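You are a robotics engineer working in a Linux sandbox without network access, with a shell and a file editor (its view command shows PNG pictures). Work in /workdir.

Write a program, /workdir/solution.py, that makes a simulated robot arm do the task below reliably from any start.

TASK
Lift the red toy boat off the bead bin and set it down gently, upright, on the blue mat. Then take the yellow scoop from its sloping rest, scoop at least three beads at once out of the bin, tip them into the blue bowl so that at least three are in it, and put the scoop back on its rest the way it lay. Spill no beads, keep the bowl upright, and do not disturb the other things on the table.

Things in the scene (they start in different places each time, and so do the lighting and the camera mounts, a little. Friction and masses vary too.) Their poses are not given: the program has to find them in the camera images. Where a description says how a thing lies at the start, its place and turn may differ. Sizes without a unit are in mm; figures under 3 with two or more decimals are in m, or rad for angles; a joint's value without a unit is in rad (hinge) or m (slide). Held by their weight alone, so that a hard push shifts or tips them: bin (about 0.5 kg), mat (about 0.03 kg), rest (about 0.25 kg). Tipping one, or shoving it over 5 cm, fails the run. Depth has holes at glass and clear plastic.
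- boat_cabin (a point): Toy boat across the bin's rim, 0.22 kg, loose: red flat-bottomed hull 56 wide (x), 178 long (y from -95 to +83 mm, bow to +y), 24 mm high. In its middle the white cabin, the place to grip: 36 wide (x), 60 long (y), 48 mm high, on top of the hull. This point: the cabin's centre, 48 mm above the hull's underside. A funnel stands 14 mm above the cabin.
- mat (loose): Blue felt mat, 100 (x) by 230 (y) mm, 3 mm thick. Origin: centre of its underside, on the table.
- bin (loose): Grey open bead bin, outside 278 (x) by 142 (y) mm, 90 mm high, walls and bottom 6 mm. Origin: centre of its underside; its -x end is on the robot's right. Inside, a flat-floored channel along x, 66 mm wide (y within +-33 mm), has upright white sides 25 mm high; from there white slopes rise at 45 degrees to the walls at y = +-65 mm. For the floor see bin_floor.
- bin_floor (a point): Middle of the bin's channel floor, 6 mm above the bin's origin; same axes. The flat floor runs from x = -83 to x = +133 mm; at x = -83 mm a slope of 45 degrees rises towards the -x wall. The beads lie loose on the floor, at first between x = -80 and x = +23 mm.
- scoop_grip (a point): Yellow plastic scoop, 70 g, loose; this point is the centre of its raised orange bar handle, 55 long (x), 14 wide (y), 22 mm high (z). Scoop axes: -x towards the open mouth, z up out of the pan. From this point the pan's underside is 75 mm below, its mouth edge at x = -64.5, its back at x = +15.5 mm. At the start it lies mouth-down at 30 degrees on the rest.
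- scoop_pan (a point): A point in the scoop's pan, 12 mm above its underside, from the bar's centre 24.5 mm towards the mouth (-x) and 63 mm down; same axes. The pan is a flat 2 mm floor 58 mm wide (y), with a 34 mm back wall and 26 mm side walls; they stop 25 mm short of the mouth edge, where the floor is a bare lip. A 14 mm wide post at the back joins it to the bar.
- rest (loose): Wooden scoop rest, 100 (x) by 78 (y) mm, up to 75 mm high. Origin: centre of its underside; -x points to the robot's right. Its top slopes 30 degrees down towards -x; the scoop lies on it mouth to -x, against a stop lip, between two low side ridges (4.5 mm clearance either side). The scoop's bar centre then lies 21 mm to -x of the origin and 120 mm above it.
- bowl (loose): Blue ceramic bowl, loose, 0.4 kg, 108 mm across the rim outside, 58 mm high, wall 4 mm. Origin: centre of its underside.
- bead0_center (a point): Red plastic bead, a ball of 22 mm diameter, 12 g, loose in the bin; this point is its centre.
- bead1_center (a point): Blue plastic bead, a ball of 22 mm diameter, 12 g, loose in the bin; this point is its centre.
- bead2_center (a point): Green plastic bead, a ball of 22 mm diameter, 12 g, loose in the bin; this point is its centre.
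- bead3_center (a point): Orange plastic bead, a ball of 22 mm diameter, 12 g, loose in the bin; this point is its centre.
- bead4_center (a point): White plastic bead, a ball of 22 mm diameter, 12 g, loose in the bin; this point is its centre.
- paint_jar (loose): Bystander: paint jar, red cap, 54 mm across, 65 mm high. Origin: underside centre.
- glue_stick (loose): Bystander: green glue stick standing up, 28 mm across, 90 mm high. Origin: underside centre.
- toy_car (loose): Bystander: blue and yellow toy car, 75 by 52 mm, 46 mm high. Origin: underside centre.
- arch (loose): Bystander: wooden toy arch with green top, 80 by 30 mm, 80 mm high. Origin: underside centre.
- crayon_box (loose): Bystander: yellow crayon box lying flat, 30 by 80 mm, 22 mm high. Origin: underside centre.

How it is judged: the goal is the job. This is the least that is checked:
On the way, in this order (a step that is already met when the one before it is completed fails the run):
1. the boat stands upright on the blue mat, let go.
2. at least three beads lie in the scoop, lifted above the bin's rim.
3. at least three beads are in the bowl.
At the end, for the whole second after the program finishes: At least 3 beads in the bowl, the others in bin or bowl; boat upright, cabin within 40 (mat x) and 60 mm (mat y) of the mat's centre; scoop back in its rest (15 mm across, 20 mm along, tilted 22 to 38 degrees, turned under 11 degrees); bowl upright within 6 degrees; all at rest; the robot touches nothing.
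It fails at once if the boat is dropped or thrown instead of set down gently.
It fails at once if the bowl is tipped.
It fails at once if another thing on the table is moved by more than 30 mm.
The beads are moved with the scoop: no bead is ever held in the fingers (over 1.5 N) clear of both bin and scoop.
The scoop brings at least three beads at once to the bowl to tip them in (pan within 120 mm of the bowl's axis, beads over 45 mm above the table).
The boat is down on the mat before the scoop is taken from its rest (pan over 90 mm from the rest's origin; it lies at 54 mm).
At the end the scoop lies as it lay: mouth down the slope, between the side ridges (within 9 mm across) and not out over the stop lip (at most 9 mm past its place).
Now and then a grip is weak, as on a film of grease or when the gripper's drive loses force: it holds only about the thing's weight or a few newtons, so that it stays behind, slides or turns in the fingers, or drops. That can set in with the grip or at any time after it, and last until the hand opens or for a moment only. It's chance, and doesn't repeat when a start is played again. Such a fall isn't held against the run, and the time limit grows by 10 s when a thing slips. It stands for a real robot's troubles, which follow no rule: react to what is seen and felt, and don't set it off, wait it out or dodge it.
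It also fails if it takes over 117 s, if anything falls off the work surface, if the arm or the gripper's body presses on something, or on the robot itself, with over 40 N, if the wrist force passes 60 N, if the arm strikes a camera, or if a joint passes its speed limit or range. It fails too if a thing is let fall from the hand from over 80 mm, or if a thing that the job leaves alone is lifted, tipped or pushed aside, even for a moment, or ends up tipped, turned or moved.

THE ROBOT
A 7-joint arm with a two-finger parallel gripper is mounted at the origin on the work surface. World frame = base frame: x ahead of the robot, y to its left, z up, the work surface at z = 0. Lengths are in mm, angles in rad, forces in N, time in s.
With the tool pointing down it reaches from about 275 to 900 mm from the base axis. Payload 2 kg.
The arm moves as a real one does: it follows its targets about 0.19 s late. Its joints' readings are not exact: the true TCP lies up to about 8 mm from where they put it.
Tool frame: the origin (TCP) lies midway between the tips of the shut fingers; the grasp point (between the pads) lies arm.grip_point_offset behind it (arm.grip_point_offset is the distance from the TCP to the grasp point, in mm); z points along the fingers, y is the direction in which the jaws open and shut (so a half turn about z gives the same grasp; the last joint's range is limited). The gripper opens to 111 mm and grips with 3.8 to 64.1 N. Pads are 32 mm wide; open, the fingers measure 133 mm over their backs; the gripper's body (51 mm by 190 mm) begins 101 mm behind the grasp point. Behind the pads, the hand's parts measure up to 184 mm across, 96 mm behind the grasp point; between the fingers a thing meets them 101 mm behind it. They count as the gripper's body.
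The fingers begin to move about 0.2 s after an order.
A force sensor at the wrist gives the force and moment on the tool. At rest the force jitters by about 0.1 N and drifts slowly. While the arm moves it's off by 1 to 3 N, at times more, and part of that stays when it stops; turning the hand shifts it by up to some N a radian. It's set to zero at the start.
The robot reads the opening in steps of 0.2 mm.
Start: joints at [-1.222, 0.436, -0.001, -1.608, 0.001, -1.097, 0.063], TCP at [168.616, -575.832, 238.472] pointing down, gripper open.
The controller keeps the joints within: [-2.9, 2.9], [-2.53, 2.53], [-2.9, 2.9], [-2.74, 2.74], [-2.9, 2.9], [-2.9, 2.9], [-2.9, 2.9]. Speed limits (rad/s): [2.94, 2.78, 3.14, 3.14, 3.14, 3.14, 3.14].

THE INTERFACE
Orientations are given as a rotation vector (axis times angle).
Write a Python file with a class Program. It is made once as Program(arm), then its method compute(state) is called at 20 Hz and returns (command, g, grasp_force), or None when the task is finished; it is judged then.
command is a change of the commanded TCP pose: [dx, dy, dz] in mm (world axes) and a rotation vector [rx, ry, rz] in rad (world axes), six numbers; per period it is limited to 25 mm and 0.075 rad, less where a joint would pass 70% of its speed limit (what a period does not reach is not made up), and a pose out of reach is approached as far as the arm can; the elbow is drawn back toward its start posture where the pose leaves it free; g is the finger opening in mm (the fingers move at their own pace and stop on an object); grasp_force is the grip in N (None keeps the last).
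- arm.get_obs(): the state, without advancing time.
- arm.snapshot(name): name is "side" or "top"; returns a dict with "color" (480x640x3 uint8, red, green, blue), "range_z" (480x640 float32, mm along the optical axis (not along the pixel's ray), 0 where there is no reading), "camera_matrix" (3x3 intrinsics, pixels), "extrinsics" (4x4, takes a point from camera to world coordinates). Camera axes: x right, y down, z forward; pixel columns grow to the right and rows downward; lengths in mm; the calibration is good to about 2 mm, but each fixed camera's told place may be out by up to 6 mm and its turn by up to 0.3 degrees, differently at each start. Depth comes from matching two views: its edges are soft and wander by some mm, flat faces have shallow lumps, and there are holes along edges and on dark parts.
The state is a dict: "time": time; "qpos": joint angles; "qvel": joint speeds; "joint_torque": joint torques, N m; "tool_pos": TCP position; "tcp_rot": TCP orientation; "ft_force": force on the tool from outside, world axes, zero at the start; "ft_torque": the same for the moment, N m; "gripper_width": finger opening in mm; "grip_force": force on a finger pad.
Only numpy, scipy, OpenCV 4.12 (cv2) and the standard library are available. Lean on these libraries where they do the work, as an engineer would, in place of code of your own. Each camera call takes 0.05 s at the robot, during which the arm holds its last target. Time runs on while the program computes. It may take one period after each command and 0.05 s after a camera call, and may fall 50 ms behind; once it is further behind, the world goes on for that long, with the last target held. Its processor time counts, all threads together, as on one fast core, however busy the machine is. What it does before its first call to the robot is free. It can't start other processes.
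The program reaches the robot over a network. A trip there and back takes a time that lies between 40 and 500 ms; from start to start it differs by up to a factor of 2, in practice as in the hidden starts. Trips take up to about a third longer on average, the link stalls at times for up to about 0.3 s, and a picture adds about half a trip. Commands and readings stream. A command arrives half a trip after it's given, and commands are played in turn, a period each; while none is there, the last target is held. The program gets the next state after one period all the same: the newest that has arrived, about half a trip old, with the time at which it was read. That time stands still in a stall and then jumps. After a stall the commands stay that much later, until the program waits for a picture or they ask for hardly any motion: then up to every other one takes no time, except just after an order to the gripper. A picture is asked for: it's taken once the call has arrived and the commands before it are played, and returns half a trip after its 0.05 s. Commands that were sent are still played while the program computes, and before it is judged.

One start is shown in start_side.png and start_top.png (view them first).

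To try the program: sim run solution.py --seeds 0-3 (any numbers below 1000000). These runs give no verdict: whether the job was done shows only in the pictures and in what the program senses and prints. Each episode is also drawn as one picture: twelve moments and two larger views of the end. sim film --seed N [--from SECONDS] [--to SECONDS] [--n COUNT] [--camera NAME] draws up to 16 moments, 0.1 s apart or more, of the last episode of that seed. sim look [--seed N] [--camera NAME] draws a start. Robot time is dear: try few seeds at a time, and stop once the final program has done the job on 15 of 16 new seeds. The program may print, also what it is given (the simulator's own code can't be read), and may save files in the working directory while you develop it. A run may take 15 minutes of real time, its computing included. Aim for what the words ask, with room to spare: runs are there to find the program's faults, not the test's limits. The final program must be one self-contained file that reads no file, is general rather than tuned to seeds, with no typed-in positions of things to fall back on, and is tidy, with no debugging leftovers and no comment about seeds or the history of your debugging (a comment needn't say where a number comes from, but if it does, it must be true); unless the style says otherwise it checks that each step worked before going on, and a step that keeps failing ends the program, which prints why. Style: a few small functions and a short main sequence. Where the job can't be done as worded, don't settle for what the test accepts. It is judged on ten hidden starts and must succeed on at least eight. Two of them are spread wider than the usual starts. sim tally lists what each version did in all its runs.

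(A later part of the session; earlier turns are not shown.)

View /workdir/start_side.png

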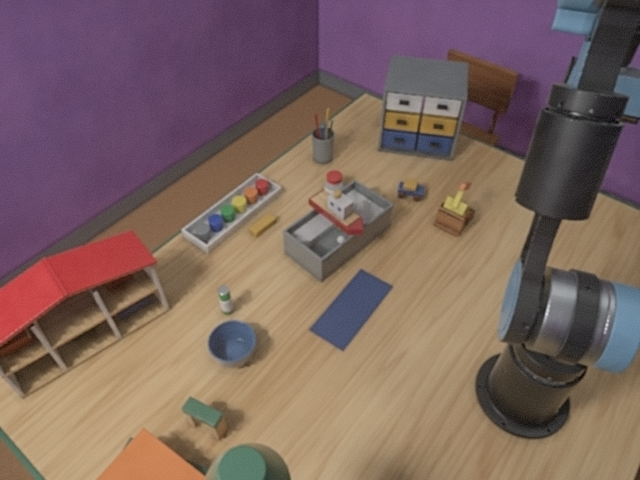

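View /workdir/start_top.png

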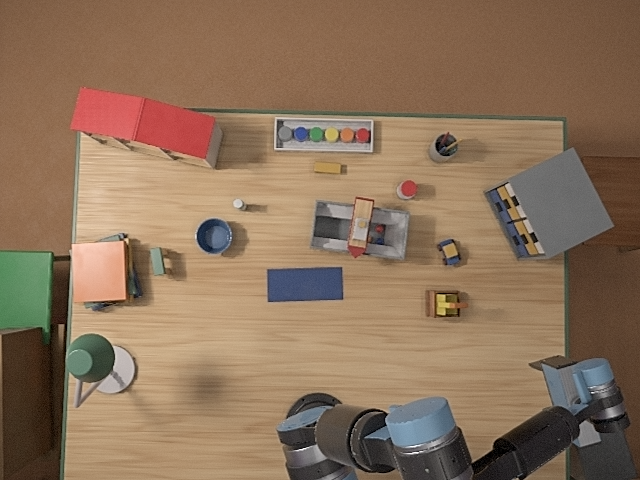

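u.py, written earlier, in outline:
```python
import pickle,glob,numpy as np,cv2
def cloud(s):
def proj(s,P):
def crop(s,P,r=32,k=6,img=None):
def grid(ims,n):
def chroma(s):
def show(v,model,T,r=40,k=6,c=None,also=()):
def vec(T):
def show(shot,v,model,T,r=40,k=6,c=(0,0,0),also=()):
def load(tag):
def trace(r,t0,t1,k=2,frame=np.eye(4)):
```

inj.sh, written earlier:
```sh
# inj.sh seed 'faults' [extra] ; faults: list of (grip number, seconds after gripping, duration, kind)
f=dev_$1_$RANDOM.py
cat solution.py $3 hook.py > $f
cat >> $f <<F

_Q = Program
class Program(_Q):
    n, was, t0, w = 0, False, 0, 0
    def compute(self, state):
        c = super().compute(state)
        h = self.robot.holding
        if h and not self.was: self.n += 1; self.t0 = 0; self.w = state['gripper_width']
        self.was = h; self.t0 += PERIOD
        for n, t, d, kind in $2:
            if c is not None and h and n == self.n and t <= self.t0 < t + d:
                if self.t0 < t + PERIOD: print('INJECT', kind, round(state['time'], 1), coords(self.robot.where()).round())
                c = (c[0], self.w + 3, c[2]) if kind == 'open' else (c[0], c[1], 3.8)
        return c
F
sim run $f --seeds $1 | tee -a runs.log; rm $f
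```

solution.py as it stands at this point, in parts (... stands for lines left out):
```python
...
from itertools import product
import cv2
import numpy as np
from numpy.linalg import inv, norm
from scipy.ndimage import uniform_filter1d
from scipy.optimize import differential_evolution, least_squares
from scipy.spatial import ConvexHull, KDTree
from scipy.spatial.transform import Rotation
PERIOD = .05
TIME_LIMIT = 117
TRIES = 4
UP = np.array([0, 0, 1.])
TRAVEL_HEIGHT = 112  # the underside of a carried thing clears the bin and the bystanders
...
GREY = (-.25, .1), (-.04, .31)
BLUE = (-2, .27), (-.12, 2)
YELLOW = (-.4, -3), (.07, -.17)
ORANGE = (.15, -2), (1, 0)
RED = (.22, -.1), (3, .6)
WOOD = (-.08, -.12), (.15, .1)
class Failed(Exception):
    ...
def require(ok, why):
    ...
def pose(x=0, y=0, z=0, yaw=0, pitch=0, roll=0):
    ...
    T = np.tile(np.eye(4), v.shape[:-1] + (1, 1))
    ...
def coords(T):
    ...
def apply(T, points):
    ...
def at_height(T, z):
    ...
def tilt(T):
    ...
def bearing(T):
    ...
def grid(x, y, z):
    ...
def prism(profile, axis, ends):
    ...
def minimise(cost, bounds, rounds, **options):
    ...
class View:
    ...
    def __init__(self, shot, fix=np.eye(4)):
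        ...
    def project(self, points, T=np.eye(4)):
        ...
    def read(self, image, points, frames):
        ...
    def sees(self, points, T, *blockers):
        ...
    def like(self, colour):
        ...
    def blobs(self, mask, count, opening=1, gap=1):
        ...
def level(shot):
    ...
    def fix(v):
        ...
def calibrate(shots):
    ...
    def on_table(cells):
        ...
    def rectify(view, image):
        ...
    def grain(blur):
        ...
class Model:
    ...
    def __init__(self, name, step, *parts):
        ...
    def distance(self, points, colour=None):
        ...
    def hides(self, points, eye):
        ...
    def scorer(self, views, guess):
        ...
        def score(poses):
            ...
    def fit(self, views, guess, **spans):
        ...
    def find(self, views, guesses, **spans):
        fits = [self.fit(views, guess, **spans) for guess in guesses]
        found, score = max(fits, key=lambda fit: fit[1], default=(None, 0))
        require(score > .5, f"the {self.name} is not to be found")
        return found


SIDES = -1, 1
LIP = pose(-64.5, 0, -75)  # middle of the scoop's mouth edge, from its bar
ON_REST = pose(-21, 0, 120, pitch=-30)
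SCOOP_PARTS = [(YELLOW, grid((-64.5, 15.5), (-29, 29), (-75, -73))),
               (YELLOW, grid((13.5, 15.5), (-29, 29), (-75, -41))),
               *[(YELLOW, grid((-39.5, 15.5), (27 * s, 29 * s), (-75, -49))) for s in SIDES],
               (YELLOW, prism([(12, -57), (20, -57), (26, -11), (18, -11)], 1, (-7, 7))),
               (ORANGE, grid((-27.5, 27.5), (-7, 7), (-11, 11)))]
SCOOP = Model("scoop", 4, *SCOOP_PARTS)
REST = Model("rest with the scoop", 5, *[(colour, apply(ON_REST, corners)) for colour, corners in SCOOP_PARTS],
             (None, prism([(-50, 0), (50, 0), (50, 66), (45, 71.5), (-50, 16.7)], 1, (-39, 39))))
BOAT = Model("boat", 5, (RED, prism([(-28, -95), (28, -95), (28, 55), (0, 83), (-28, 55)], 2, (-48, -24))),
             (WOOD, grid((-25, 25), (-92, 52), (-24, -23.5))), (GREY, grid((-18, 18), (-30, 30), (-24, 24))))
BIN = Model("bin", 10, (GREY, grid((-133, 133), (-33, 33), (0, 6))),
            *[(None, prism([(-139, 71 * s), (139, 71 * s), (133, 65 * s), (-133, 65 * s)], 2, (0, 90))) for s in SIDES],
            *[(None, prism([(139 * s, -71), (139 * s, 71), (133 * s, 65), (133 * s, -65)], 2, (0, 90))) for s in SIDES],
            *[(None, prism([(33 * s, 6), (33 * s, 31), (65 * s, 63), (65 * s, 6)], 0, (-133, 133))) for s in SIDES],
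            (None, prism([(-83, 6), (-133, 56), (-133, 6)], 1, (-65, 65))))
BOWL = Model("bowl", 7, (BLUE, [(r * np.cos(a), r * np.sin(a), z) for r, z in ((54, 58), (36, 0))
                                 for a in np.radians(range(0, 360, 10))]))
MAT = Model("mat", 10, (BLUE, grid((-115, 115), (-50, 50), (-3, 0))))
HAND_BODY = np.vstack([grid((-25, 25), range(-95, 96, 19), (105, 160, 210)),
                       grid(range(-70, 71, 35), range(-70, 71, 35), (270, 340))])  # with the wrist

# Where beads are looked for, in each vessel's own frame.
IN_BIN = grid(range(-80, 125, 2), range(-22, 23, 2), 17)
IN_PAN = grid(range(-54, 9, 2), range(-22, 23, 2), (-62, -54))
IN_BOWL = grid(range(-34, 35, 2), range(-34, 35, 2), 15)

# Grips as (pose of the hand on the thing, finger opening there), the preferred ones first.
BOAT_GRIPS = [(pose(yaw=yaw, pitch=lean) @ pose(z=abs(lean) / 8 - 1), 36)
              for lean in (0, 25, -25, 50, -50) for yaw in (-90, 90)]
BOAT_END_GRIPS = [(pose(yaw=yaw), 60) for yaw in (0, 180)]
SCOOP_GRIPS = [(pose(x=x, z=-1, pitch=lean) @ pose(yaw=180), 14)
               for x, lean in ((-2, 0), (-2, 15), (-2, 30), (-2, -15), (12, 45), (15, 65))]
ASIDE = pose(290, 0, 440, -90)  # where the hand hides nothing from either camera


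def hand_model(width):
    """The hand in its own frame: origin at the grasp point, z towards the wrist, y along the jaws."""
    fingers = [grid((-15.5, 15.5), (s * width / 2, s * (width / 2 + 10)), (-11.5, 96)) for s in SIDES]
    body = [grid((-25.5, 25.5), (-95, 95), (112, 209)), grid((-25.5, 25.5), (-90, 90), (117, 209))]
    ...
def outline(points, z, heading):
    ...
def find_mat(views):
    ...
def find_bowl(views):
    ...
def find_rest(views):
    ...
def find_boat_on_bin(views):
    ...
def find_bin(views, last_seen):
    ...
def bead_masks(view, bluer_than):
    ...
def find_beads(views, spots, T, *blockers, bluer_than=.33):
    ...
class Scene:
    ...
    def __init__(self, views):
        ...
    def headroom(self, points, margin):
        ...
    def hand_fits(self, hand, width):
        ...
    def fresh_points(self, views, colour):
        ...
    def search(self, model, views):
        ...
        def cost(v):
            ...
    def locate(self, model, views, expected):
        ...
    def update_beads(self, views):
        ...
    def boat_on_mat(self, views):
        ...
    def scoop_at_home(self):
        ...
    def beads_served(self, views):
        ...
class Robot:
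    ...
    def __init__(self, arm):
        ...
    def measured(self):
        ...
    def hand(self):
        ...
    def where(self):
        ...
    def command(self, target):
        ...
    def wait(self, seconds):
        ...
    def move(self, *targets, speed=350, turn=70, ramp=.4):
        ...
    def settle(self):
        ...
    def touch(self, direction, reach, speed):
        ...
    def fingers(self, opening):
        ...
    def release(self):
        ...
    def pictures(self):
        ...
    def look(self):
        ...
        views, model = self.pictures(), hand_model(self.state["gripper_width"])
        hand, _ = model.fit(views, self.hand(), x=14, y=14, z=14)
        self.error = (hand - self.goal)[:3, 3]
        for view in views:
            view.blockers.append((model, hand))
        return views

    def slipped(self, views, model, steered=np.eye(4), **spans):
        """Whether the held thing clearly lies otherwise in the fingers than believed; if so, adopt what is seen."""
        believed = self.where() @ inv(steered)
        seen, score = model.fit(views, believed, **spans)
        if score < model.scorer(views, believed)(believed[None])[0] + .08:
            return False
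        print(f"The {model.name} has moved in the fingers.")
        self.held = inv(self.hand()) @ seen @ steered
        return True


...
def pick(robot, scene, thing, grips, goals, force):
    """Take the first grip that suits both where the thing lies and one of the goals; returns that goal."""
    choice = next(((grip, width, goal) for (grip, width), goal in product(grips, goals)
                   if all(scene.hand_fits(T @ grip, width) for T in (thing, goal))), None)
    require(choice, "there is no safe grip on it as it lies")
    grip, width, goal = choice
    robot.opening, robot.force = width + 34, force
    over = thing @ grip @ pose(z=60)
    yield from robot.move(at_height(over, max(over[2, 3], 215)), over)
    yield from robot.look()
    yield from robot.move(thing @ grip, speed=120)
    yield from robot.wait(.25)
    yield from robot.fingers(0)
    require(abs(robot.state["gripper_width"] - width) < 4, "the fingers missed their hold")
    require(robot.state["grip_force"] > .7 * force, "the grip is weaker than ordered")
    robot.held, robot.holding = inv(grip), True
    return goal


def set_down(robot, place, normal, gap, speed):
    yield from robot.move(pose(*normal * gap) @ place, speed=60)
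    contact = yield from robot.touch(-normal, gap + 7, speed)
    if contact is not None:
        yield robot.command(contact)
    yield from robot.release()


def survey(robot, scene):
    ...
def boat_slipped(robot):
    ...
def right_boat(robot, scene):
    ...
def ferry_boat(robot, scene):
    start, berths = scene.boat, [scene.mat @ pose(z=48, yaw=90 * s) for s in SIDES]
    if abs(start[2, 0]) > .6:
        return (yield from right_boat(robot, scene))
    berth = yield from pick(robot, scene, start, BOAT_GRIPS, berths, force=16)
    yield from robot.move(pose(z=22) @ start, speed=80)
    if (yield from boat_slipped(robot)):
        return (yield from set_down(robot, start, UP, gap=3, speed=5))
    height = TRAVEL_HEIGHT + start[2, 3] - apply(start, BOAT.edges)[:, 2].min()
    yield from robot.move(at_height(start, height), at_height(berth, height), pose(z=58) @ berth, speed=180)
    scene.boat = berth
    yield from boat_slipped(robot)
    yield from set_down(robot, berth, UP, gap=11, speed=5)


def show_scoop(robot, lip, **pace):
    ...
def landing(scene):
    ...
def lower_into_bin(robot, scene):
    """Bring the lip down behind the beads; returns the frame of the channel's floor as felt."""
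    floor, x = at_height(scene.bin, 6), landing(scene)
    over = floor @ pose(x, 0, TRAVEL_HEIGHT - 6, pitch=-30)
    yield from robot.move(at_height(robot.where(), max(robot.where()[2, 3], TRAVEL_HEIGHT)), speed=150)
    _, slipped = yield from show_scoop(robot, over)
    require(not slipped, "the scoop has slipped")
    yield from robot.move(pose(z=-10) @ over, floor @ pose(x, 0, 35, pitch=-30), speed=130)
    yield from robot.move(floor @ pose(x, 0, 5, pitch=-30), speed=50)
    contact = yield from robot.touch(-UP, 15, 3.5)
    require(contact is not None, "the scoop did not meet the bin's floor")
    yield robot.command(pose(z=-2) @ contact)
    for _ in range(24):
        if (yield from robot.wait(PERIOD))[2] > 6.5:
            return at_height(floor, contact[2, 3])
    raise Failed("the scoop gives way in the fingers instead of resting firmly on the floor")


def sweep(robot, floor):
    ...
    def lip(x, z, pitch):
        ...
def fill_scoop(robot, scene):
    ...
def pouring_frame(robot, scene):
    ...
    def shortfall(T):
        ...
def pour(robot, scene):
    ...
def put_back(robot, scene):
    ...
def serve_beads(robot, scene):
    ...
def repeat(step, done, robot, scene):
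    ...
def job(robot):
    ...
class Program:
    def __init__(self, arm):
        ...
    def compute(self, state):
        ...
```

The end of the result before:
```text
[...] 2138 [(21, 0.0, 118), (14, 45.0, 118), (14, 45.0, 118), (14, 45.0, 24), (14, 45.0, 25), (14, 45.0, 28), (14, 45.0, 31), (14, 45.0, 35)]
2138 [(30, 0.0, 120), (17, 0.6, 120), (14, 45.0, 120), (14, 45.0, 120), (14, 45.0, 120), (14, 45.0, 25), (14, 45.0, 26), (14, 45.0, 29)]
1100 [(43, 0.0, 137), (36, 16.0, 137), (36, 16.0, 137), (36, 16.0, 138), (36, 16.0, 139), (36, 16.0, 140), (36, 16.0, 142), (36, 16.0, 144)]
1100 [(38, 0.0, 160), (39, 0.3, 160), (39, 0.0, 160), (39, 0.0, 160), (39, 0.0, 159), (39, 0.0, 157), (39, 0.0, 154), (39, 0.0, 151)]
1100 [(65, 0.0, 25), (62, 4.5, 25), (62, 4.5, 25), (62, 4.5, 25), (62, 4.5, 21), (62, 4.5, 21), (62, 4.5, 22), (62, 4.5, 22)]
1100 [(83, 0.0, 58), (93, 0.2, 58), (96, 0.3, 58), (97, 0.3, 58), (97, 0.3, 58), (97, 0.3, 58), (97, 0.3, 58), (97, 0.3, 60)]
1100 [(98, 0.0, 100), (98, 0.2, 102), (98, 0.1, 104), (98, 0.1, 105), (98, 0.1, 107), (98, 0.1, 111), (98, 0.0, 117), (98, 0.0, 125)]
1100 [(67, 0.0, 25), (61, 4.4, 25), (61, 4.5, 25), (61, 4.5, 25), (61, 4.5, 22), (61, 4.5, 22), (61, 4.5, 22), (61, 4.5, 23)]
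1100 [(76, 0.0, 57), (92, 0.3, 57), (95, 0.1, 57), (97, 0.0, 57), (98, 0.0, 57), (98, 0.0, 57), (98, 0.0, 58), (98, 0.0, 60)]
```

```bash
cd /workdir && python - <<'E'
s=open('solution.py').read()
def rep(a,b):
    global s
    assert s.count(a)==1,a
    s=s.replace(a,b)
rep('''    require(robot.state["grip_force"] > .7 * force, "the grip is weaker than ordered")
''','')
rep('''    def slipped(self, views''','''    def grip_is_weak(self):
        return self.state["grip_force"] < .7 * self.force

    def slipped(self, views''')
rep('''    if (yield from boat_slipped(robot)):
        return (yield from set_down''','''    if (yield from boat_slipped(robot)) or robot.grip_is_weak():
        print("Setting the boat back for a new grip.")
        return (yield from set_down''')
rep('require(not slipped, "the scoop has slipped")','require(not (slipped or robot.grip_is_weak()), "the grip on the scoop is not firm")')
open('solution.py','w').write(s)
E
(bash inj.sh 22 "[(1,2.2,0.8,'open')]" > o1 2>&1 &
bash inj.sh 41 "[(1,2.5,0.8,'open')]" > o2 2>&1 &
bash inj.sh 42 "[]" > o3 2>&1 & wait); cat o1 o2 o3 | grep -v " hand \|^    0.0"
```

```text
seed 22: ran (38.5 s, 4.0 s of it while the program computed)
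  peaks (forces smoothed over 0.04 s; joint_speed as a share of its limit): {'wrist_N': 5.21, 'joint_speed': 0.47}
  printed:
    rec 8201
    9.4 boat [-2.17 -1.   -0.91  0.    0.   -1.66] 0.82 0.01
    INJECT open 11.3 [526.  30. 160.  52.   0.   0.]
    ferry_boat: it slipped out of the fingers.
    16.4 found bin [630.16 -40.4    1.32  92.65   0.     0.  ]
       beads {'red': -66, 'orange': -26, 'green': -30, 'blue': -60, 'white': 2}
       beads {}
    16.4 boat [ 15.18 -18.56 -14.39   0.23  -9.05   1.05] 0.31 0.19
    16.4 boat [12.41 -2.45 -7.79 -0.72 18.41  0.56] 0.28 -0.02
    16.4 boat [ 1.41  1.59 -0.03 -5.57 -2.99 -0.14] 0.83 0.02
    16.4 boat [-0.56 -5.15  1.42  8.93  0.48 -1.27] 0.75 0.03
    16.4 boat [ 0.83  1.86 -0.36 -5.31 -3.8   0.02] 0.83 0.02
    16.4 found boat [ 441.47  -31.23   23.95 -163.09  -79.4   172.3 ]
    32.2 found bin [638.78 -38.54   2.83  95.38   0.     0.  ]
       beads {'red': -64, 'orange': -26, 'green': -30, 'blue': -62, 'white': 1}
       beads {}
    32.2 boat [ 15.96  -5.06 -13.33  -2.21  -3.63   2.23] 0.82 0.37
    ferry_boat: there is no safe grip on it as it lies.
    34.2 found bin [638.76 -38.54   2.8   95.4    0.     0.  ]
       beads {'red': -64, 'orange': -26, 'green': -30, 'blue': -61, 'white': 2}
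       beads {}
    34.2 boat [ 0.64 -0.63 -1.45 -0.36  0.46 -1.22] 0.81 0.0
    ferry_boat: there is no safe grip on it as it lies.
    36.1 found bin [639.01 -39.19   2.68  95.58   0.     0.  ]
       beads {'red': -64, 'orange': -26, 'green': -29, 'blue': -60, 'white': 2}
       beads {}
    36.1 boat [-0.1  -0.3   0.21  0.08 -0.3   0.25] 0.81 -0.0
    Stopped: ferry_boat did not work in 4 tries.
seed 22 drawn, picture: /workdir/pics/film_55_22.png
1 run
seed 41: ran (28.17 s, 3.08 s of it while the program computed)
  peaks (forces smoothed over 0.04 s; joint_speed as a share of its limit): {'wrist_N': 5.57, 'joint_speed': 0.28}
  printed:
    rec 8208
    9.9 boat [-0.06 -1.29  3.28  0.    0.    2.67] 0.77 0.02
    INJECT open 12.2 [447.  34. 160.  25.   0.   0.]
    13.8 boat [ -4.95 -14.47  -4.11  -0.     0.     3.56] 0.34 0.06
    ferry_boat: it slipped out of the fingers.
    18.4 found bin [549.36 137.82  -2.    95.76   0.     0.  ]
       beads {'red': -64, 'orange': -30, 'green': -30, 'blue': -64, 'white': 8}
       beads {}
    18.4 boat [-18.88 -18.1  -14.58  -1.96   1.2    2.73] 0.36 0.12
    18.4 boat [ -7.32  -7.99   8.48  -0.56 -13.28   9.23] 0.34 -0.03
    18.4 boat [-2.22  1.81  0.55 -2.65 -1.55 -0.61] 0.74 0.03
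    18.4 boat [-1.72  0.79  1.09 -1.28 -0.17 -0.08] 0.75 0.01
    18.4 boat [-1.65 -1.37  0.55  0.4  -3.51 -0.26] 0.74 0.01
    18.4 found boat [458.44  29.22  53.61   7.76   2.01  -0.8 ]
    ferry_boat: there is no safe grip on it as it lies.
    21.1 found bin [549.48 137.91  -2.14  95.85   0.     0.  ]
       beads {'red': -64, 'orange': -31, 'green': -30, 'blue': -64, 'white': 8}
       beads {}
    21.1 boat [ 0.09 -0.25 -0.19  0.23 -0.74 -0.09] 0.75 -0.0
    ferry_boat: there is no safe grip on it as it lies.
    23.1 found bin [549.45 137.81  -1.87  95.88   0.     0.  ]
       beads {'red': -64, 'orange': -30, 'green': -30, 'blue': -63, 'white': 8}
       beads {}
    23.1 boat [ 0.08  0.19 -0.14 -0.18  0.14 -0.17] 0.75 0.0
    ferry_boat: there is no safe grip on it as it lies.
    25.2 found bin [549.34 137.85  -1.79  95.91   0.     0.  ]
       beads {'red': -64, 'orange': -30, 'green': -30, 'blue': -64, 'white': 8}
       beads {}
    25.2 boat [-0.06 -0.28 -0.43  0.16  0.13 -0.15] 0.75 0.0
    Stopped: ferry_boat did not work in 4 tries.
seed 41 drawn, picture: /workdir/pics/film_57_41.png
1 run
seed 42: ran (69.93 s, 2.16 s of it while the program computed)
  peaks (forces smoothed over 0.04 s; joint_speed as a share of its limit): {'wrist_N': 22.23, 'joint_speed': 0.46}
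  printed:
    rec 8204
    8.9 boat [-2.1  -2.66 -1.86 -0.    0.    4.07] 0.78 0.02
    12.5 boat [ 1.34  4.06  6.95 -0.    0.    2.63] 0.83 0.05
    17.6 touch after 10.81 of 18.0
    21.2 found bin [591.1   96.59   0.44  93.58   0.     0.  ]
       beads {'red': -68, 'orange': -30, 'green': -26, 'blue': -68, 'white': 4}
       beads {}
    21.2 boat [ 1.98  2.53  0.49  0.31 -0.18  1.92] 0.83 0.03
    The boat is on the mat.
    30.9 scoop [ 0.08  0.   -0.4   0.   -3.02  0.  ] 0.71 0.02
    36.8 touch after 7.42 of 15.0
    48.1 scoop [-0.32  0.    8.73  0.   -4.59  0.  ] 0.61 0.03
       beads {'red': -16, 'orange': -10, 'green': 4, 'blue': -29, 'white': 6}
    Beads in the scoop: 5.
    48.1 pour [451.67 321.93   0.    87.74   0.     0.  ]
    51.7 scoop [5.39 0.   1.32 0.   0.12 0.  ] 0.69 0.05
    60.0 scoop [ 1.51 -0.    2.59  0.   -1.24  0.  ] 0.69 0.01
    64.1 touch after 4.05 of 11.0
    67.8 found bin [591.53  93.56  -0.05  93.15   0.     0.  ]
       beads {}
       beads {'orange': -12, 'green': -10, 'blue': 4, 'white': -26}
    67.8 scoop [ 2.65 -2.37  2.72 -0.64 -0.23  0.82] 0.76 0.04
    Done. The scoop is on its rest. Beads seen in the bowl: 4, bin: 0.
seed 42 drawn, picture: /workdir/pics/film_56_42.png
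1 run
```

```bash
cd /workdir && python - <<'E'
s=open('solution.py').read()
def rep(a,b):
    global s
    assert s.count(a)==1,a
    s=s.replace(a,b)
rep('''BOAT_GRIPS = [(pose(yaw=yaw, pitch=lean) @ pose(z=abs(lean) / 8 - 1), 36)
              for lean in (0, 25, -25, 50, -50) for yaw in (-90, 90)]
BOAT_END_GRIPS = [(pose(yaw=yaw), 60) for yaw in (0, 180)]
''','''BOAT_END_GRIPS = [(pose(yaw=yaw), 60) for yaw in (0, 180)]
BOAT_GRIPS = [(pose(yaw=yaw, pitch=lean) @ pose(z=abs(lean) / 8 - 1), 36)
              for lean in (0, 25, -25, 50, -50) for yaw in (-90, 90)] + BOAT_END_GRIPS
''')
open('solution.py','w').write(s)
E
python - <<'E'
from u import *
import u,solution as S
from itertools import product
ims=[]
for t in (8201,8208,20293,20301):
    r=load(t);sh,V=r['looks'][-1];sc=S.Scene(r['looks'][0][1]);sc.update_beads(V);T=sc.locate(S.BOAT,V,sc.boat)
    goals=[sc.mat @ S.pose(z=48, yaw=90 * s) for s in S.SIDES]
    print(S.coords(T),next(((S.coords(T@g).round(),w,S.coords(go@g).round()) for (g,w),go in product(S.BOAT_GRIPS,goals) if all(sc.hand_fits(X@g,w) for X in (T,go))),None))
    ims+=[show(s,v,S.BOAT,T,64,3,(0,0,-20)) for s,v in zip(sh,V)]
cv2.imwrite('v.png',u.grid(ims,4))
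E
```

View /workdir/v.png

```text
[538.22 -22.35  42.86   6.8   -3.6    2.93] (array([538., -22.,  43.,   7.,  -4.,   3.]), 60, array([404., 121.,  51.,  -6.,   0.,   0.]))
[458.75  28.74  52.91   7.9    1.74  -0.83] (array([459.,  29.,  53.,   8.,   2.,  -1.]), 60, array([417.,  -2.,  51.,   4.,   0.,   0.]))
[602.19  65.81 129.49  79.85   3.7   24.11] (array([602.,  66., 129., -12.,  24.,  -4.]), 36, array([463.,  39.,  50., -93.,   0.,   0.]))
[546.14  24.91 121.92  69.38  11.03  34.31] (array([546.,  25., 121., -28.,  34., -13.]), 36, array([424.,  83.,  50., -88.,   0.,   0.]))
```

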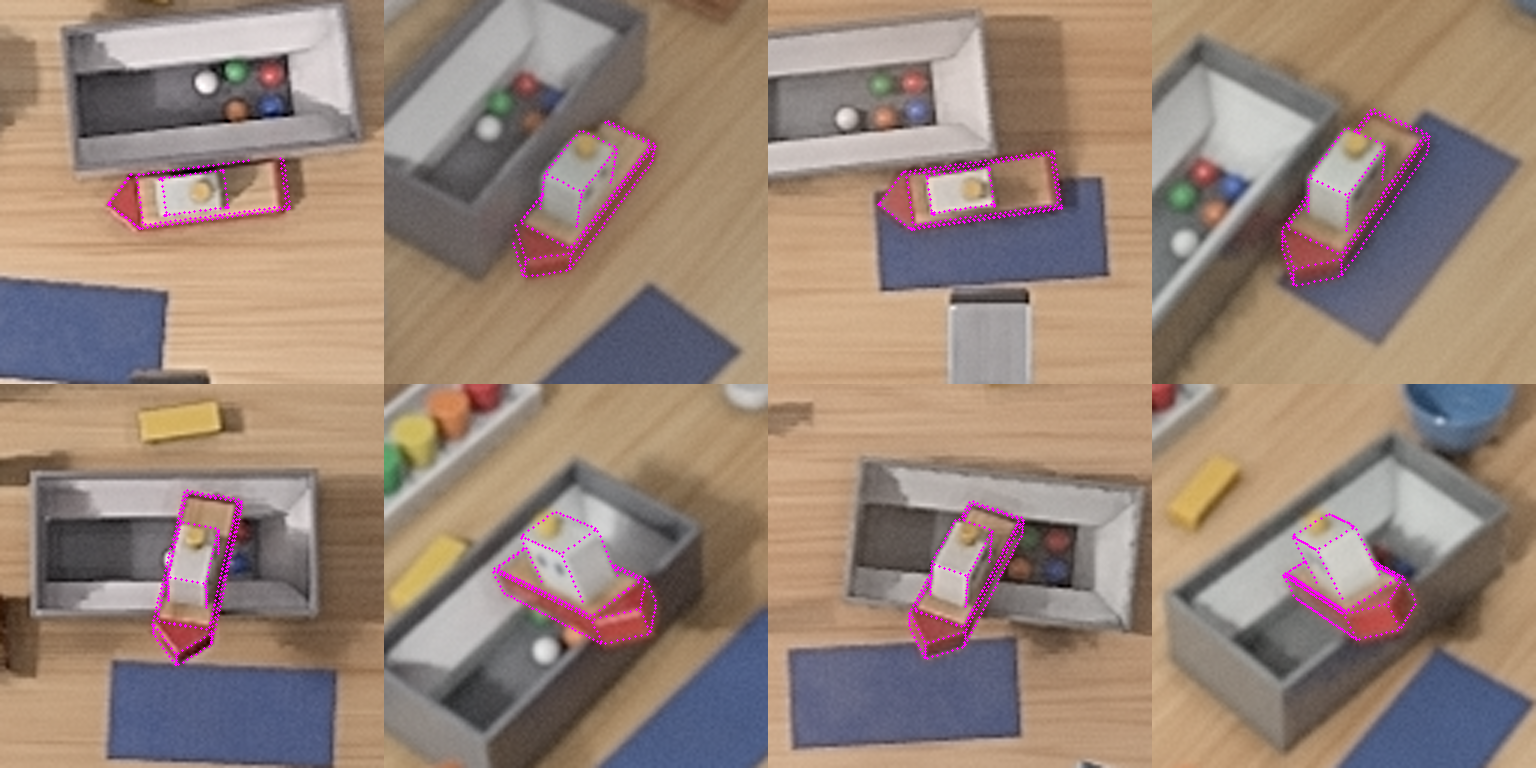

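```bash
cd /workdir && sed -i 's/gap + 7, speed/gap + 10, speed/' solution.py && (bash inj.sh 22 "[(1,2.2,0.5,'open')]" > o1 2>&1 &
bash inj.sh 44 "[(1,2.45,0.4,'open')]" > o2 2>&1 &
bash inj.sh 45 "[(1,1.75,0.4,'open')]" > o3 2>&1 & wait); cat o1 o2 o3 | grep -v " hand \|^    0.0\|beads {"
```

```text
seed 22: ran (112.75 s, 4.55 s of it while the program computed)
  peaks (forces smoothed over 0.04 s; joint_speed as a share of its limit): {'wrist_N': 15.81, 'joint_speed': 0.51}
  printed:
    rec 12402
    9.1 boat [-1.91 -0.6  -0.43  0.    0.   -1.71] 0.82 0.01
    INJECT open 10.9 [533.  25. 160.  56.   0.   0.]
    ferry_boat: it slipped out of the fingers.
    15.7 found bin [629.6  -40.16   1.81  92.16   0.     0.  ]
    15.7 boat [-14.35  -8.35   2.07   4.72  -7.09  -9.32] 0.39 0.06
    15.7 boat [  4.38  13.51   6.02   9.42   8.93 -14.24] 0.42 0.03
    15.7 boat [-6.17 -7.15 -3.24 -5.02  0.89 -5.55] 0.73 0.1
    15.7 boat [-6.66  4.86 -3.67  5.38  6.63 -5.32] 0.71 0.04
    15.7 boat [ 4.78  5.41 -1.75 -3.2  -0.67 -1.35] 0.81 0.04
    15.7 found boat [397.18 -30.77  24.99 178.86 -75.69 169.94]
    30.9 found bin [629.42 -39.97   2.54  92.26   0.     0.  ]
    30.9 boat [ 19.9   11.04   8.9    5.53 -14.02   4.12] 0.62 0.32
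    30.9 boat [ 10.   -11.88 -15.24  -4.77  15.14  -1.69] 0.75 0.12
    30.9 boat [ 0.65 -4.02 -2.85 -3.33 -3.89  2.1 ] 0.8 0.05
    30.9 boat [-1.69  1.49 -4.4  -8.33 -0.06  7.56] 0.64 0.04
    30.9 boat [ 1.59 -5.14 -4.04 -2.74 -1.28  2.92] 0.8 0.05
    30.9 found boat [514.85 -57.83  45.34 -11.23  -2.64  -0.24]
    39.1 boat [  0.88  -4.52 -25.78   0.     0.     3.14] 0.78 0.25
    The boat has moved in the fingers.
    Setting the boat back for a new grip.
    41.8 touch after 0.19 of 13.0
    46.0 found bin [629.29 -39.49   2.86  92.23   0.     0.  ]
    46.0 boat [-1.58  2.07 -2.09  0.92  0.39  3.18] 0.8 0.05
    53.8 boat [ 1.9  -4.29  0.9   0.    0.    1.92] 0.78 0.03
    57.8 boat [-2.06 -1.3   6.55 -0.    0.   -0.64] 0.75 0.02
    63.8 touch after 14.83 of 21.0
    68.1 found bin [629.64 -40.2    1.52  92.08   0.     0.  ]
    68.1 boat [-6.41  0.38  4.01  0.05 -2.69 -2.47] 0.83 0.08
    The boat is on the mat.
    78.5 scoop [-5.02  0.   -3.85 -0.   -3.15 -0.  ] 0.79 0.03
    82.7 touch after 1.56 of 15.0
    94.0 scoop [-1.86 -0.    0.94  0.   -1.61 -0.  ] 0.68 0.0
    Beads in the scoop: 4.
    94.0 pour [615.98 223.15   0.    99.96   0.     0.  ]
    97.5 scoop [-0.34 -0.   -2.73 -0.   -0.86 -0.  ] 0.71 0.0
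    106.3 scoop [-3.4   0.   -3.45 -0.   -3.16  0.  ] 0.8 0.02
    109.6 touch after 0.74 of 14.0
    Stopped: there is no time left to check the result.
seed 22 drawn, picture: /workdir/pics/film_60_22.png
1 run
seed 44: ran (86.63 s, 3.69 s of it while the program computed)
  peaks (forces smoothed over 0.04 s; joint_speed as a share of its limit): {'wrist_N': 18.13, 'joint_speed': 0.37}
  printed:
    rec 12397
    9.2 boat [-1.38 -1.83 -0.58 -0.    0.   -0.28] 0.81 0.01
    INJECT open 11.5 [484. -19. 160.  26.   0.   0.]
    ferry_boat: it slipped out of the fingers.
    15.6 found bin [618.47 -44.21   2.66  98.08   0.     0.  ]
    15.6 boat [ 19.79  -9.83   7.05 -10.89 -15.78  -0.12] 0.45 0.17
    15.6 boat [ 13.14  -0.93 -15.07  15.56 -11.44   9.09] 0.61 0.16
    15.6 boat [ 0.03 -0.39 -1.25  1.38  2.15 -0.62] 0.78 0.01
    15.6 boat [-0.36 -0.43 -1.22  1.44  1.73 -0.08] 0.78 0.01
    15.6 boat [-0.49 -1.34 -0.66 -2.14  1.3  -1.31] 0.78 0.01
    15.6 found boat [485.03 -13.15  51.54  10.45   5.63  -2.09]
    24.6 boat [ 0.24  0.94  5.37  0.    0.   -0.22] 0.77 0.03
    28.0 boat [-0.9   2.3   7.27  0.    0.    0.69] 0.74 0.03
    32.8 touch after 7.59 of 21.0
    36.6 found bin [618.26 -44.25   2.75  98.28   0.     0.  ]
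    36.6 boat [-1.93  2.5   4.32  0.35 -0.02 -1.9 ] 0.78 0.01
    The boat is on the mat.
    46.0 scoop [-1.19  0.    0.3  -0.   -1.65 -0.  ] 0.8 0.0
    52.0 touch after 6.25 of 15.0
    63.5 scoop [ 1.4   0.    8.26 -0.   -0.73  0.  ] 0.59 0.03
    Beads in the scoop: 4.
    63.5 pour [ 478.84 -286.93    0.     90.      0.      0.  ]
    66.9 scoop [ 1.89  0.    2.22 -0.    0.68  0.  ] 0.67 0.01
    75.5 scoop [-1.71  0.   -0.1   0.   -2.34 -0.  ] 0.8 0.01
    80.1 touch after 4.31 of 14.0
    83.9 found bin [618.63 -44.71   1.91  98.13   0.     0.  ]
    83.9 scoop [-1.2  -0.    0.78  0.71 -2.14  0.11] 0.84 0.0
    Done. The scoop is on its rest. Beads seen in the bowl: 5, bin: 0.
seed 44 drawn, picture: /workdir/pics/film_58_44.png
1 run
seed 45: ran (85.13 s, 3.45 s of it while the program computed)
  peaks (forces smoothed over 0.04 s; joint_speed as a share of its limit): {'wrist_N': 19.07, 'joint_speed': 0.56}
  printed:
    rec 12401
    8.7 boat [ 0.36  0.72  1.67  0.    0.   -2.12] 0.83 0.01
    INJECT open 10.1 [622. -51. 160.  73.   0.   0.]
    ferry_boat: it slipped out of the fingers.
    14.1 found bin [663.28 -44.77   3.19  95.45   0.     0.  ]
    14.1 boat [-14.89  19.1   -9.66  -5.29   5.07  14.84] 0.69 0.27
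    14.1 boat [  0.06   0.58 -10.66   0.39  -1.63  14.91] 0.77 0.1
    14.1 boat [-3.59 13.71  1.77  3.98 -1.08  1.65] 0.7 0.01
    14.1 boat [5.77 7.08 1.33 0.9  1.32 0.95] 0.83 0.04
    14.1 boat [-1.67 -2.06 -0.44  1.2  -0.58 -5.73] 0.71 0.03
    14.1 found boat [642.23 -63.91 118.46  90.32   2.62  34.72]
    22.6 boat [-1.1  -2.09 -1.27 -0.    0.   -0.38] 0.82 0.01
    26.7 boat [1.93 1.04 1.04 0.   0.   0.77] 0.8 0.02
    31.0 touch after 7.89 of 21.0
    34.8 found bin [663.95 -44.03   3.55  95.95   0.     0.  ]
    34.8 boat [ 3.86 -1.16 -3.2   1.02 -0.91  2.09] 0.85 0.04
    The boat is on the mat.
    44.7 scoop [ 0.17  0.   -0.06 -0.   -3.36 -0.  ] 0.79 0.02
    50.5 touch after 7.42 of 15.0
    61.7 scoop [ 1.19  0.    6.76  0.   -2.28  0.  ] 0.66 0.02
    Beads in the scoop: 4.
    61.7 pour [543.57 240.66   0.   101.94   0.     0.  ]
    65.2 scoop [ 2.06 -0.   -2.38  0.   -1.94 -0.  ] 0.63 0.03
    74.0 scoop [ 0.69 -0.   -0.56 -0.   -2.48 -0.  ] 0.79 0.01
    78.7 touch after 4.38 of 14.0
    82.8 found bin [663.88 -44.8    3.68  95.73   0.     0.  ]
    82.8 scoop [ 1.51 -2.25  1.71 -0.03 -1.12  1.09] 0.79 0.02
    Done. The scoop is on its rest. Beads seen in the bowl: 5, bin: 0.
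seed 45 drawn, picture: /workdir/pics/film_59_45.png
1 run
```

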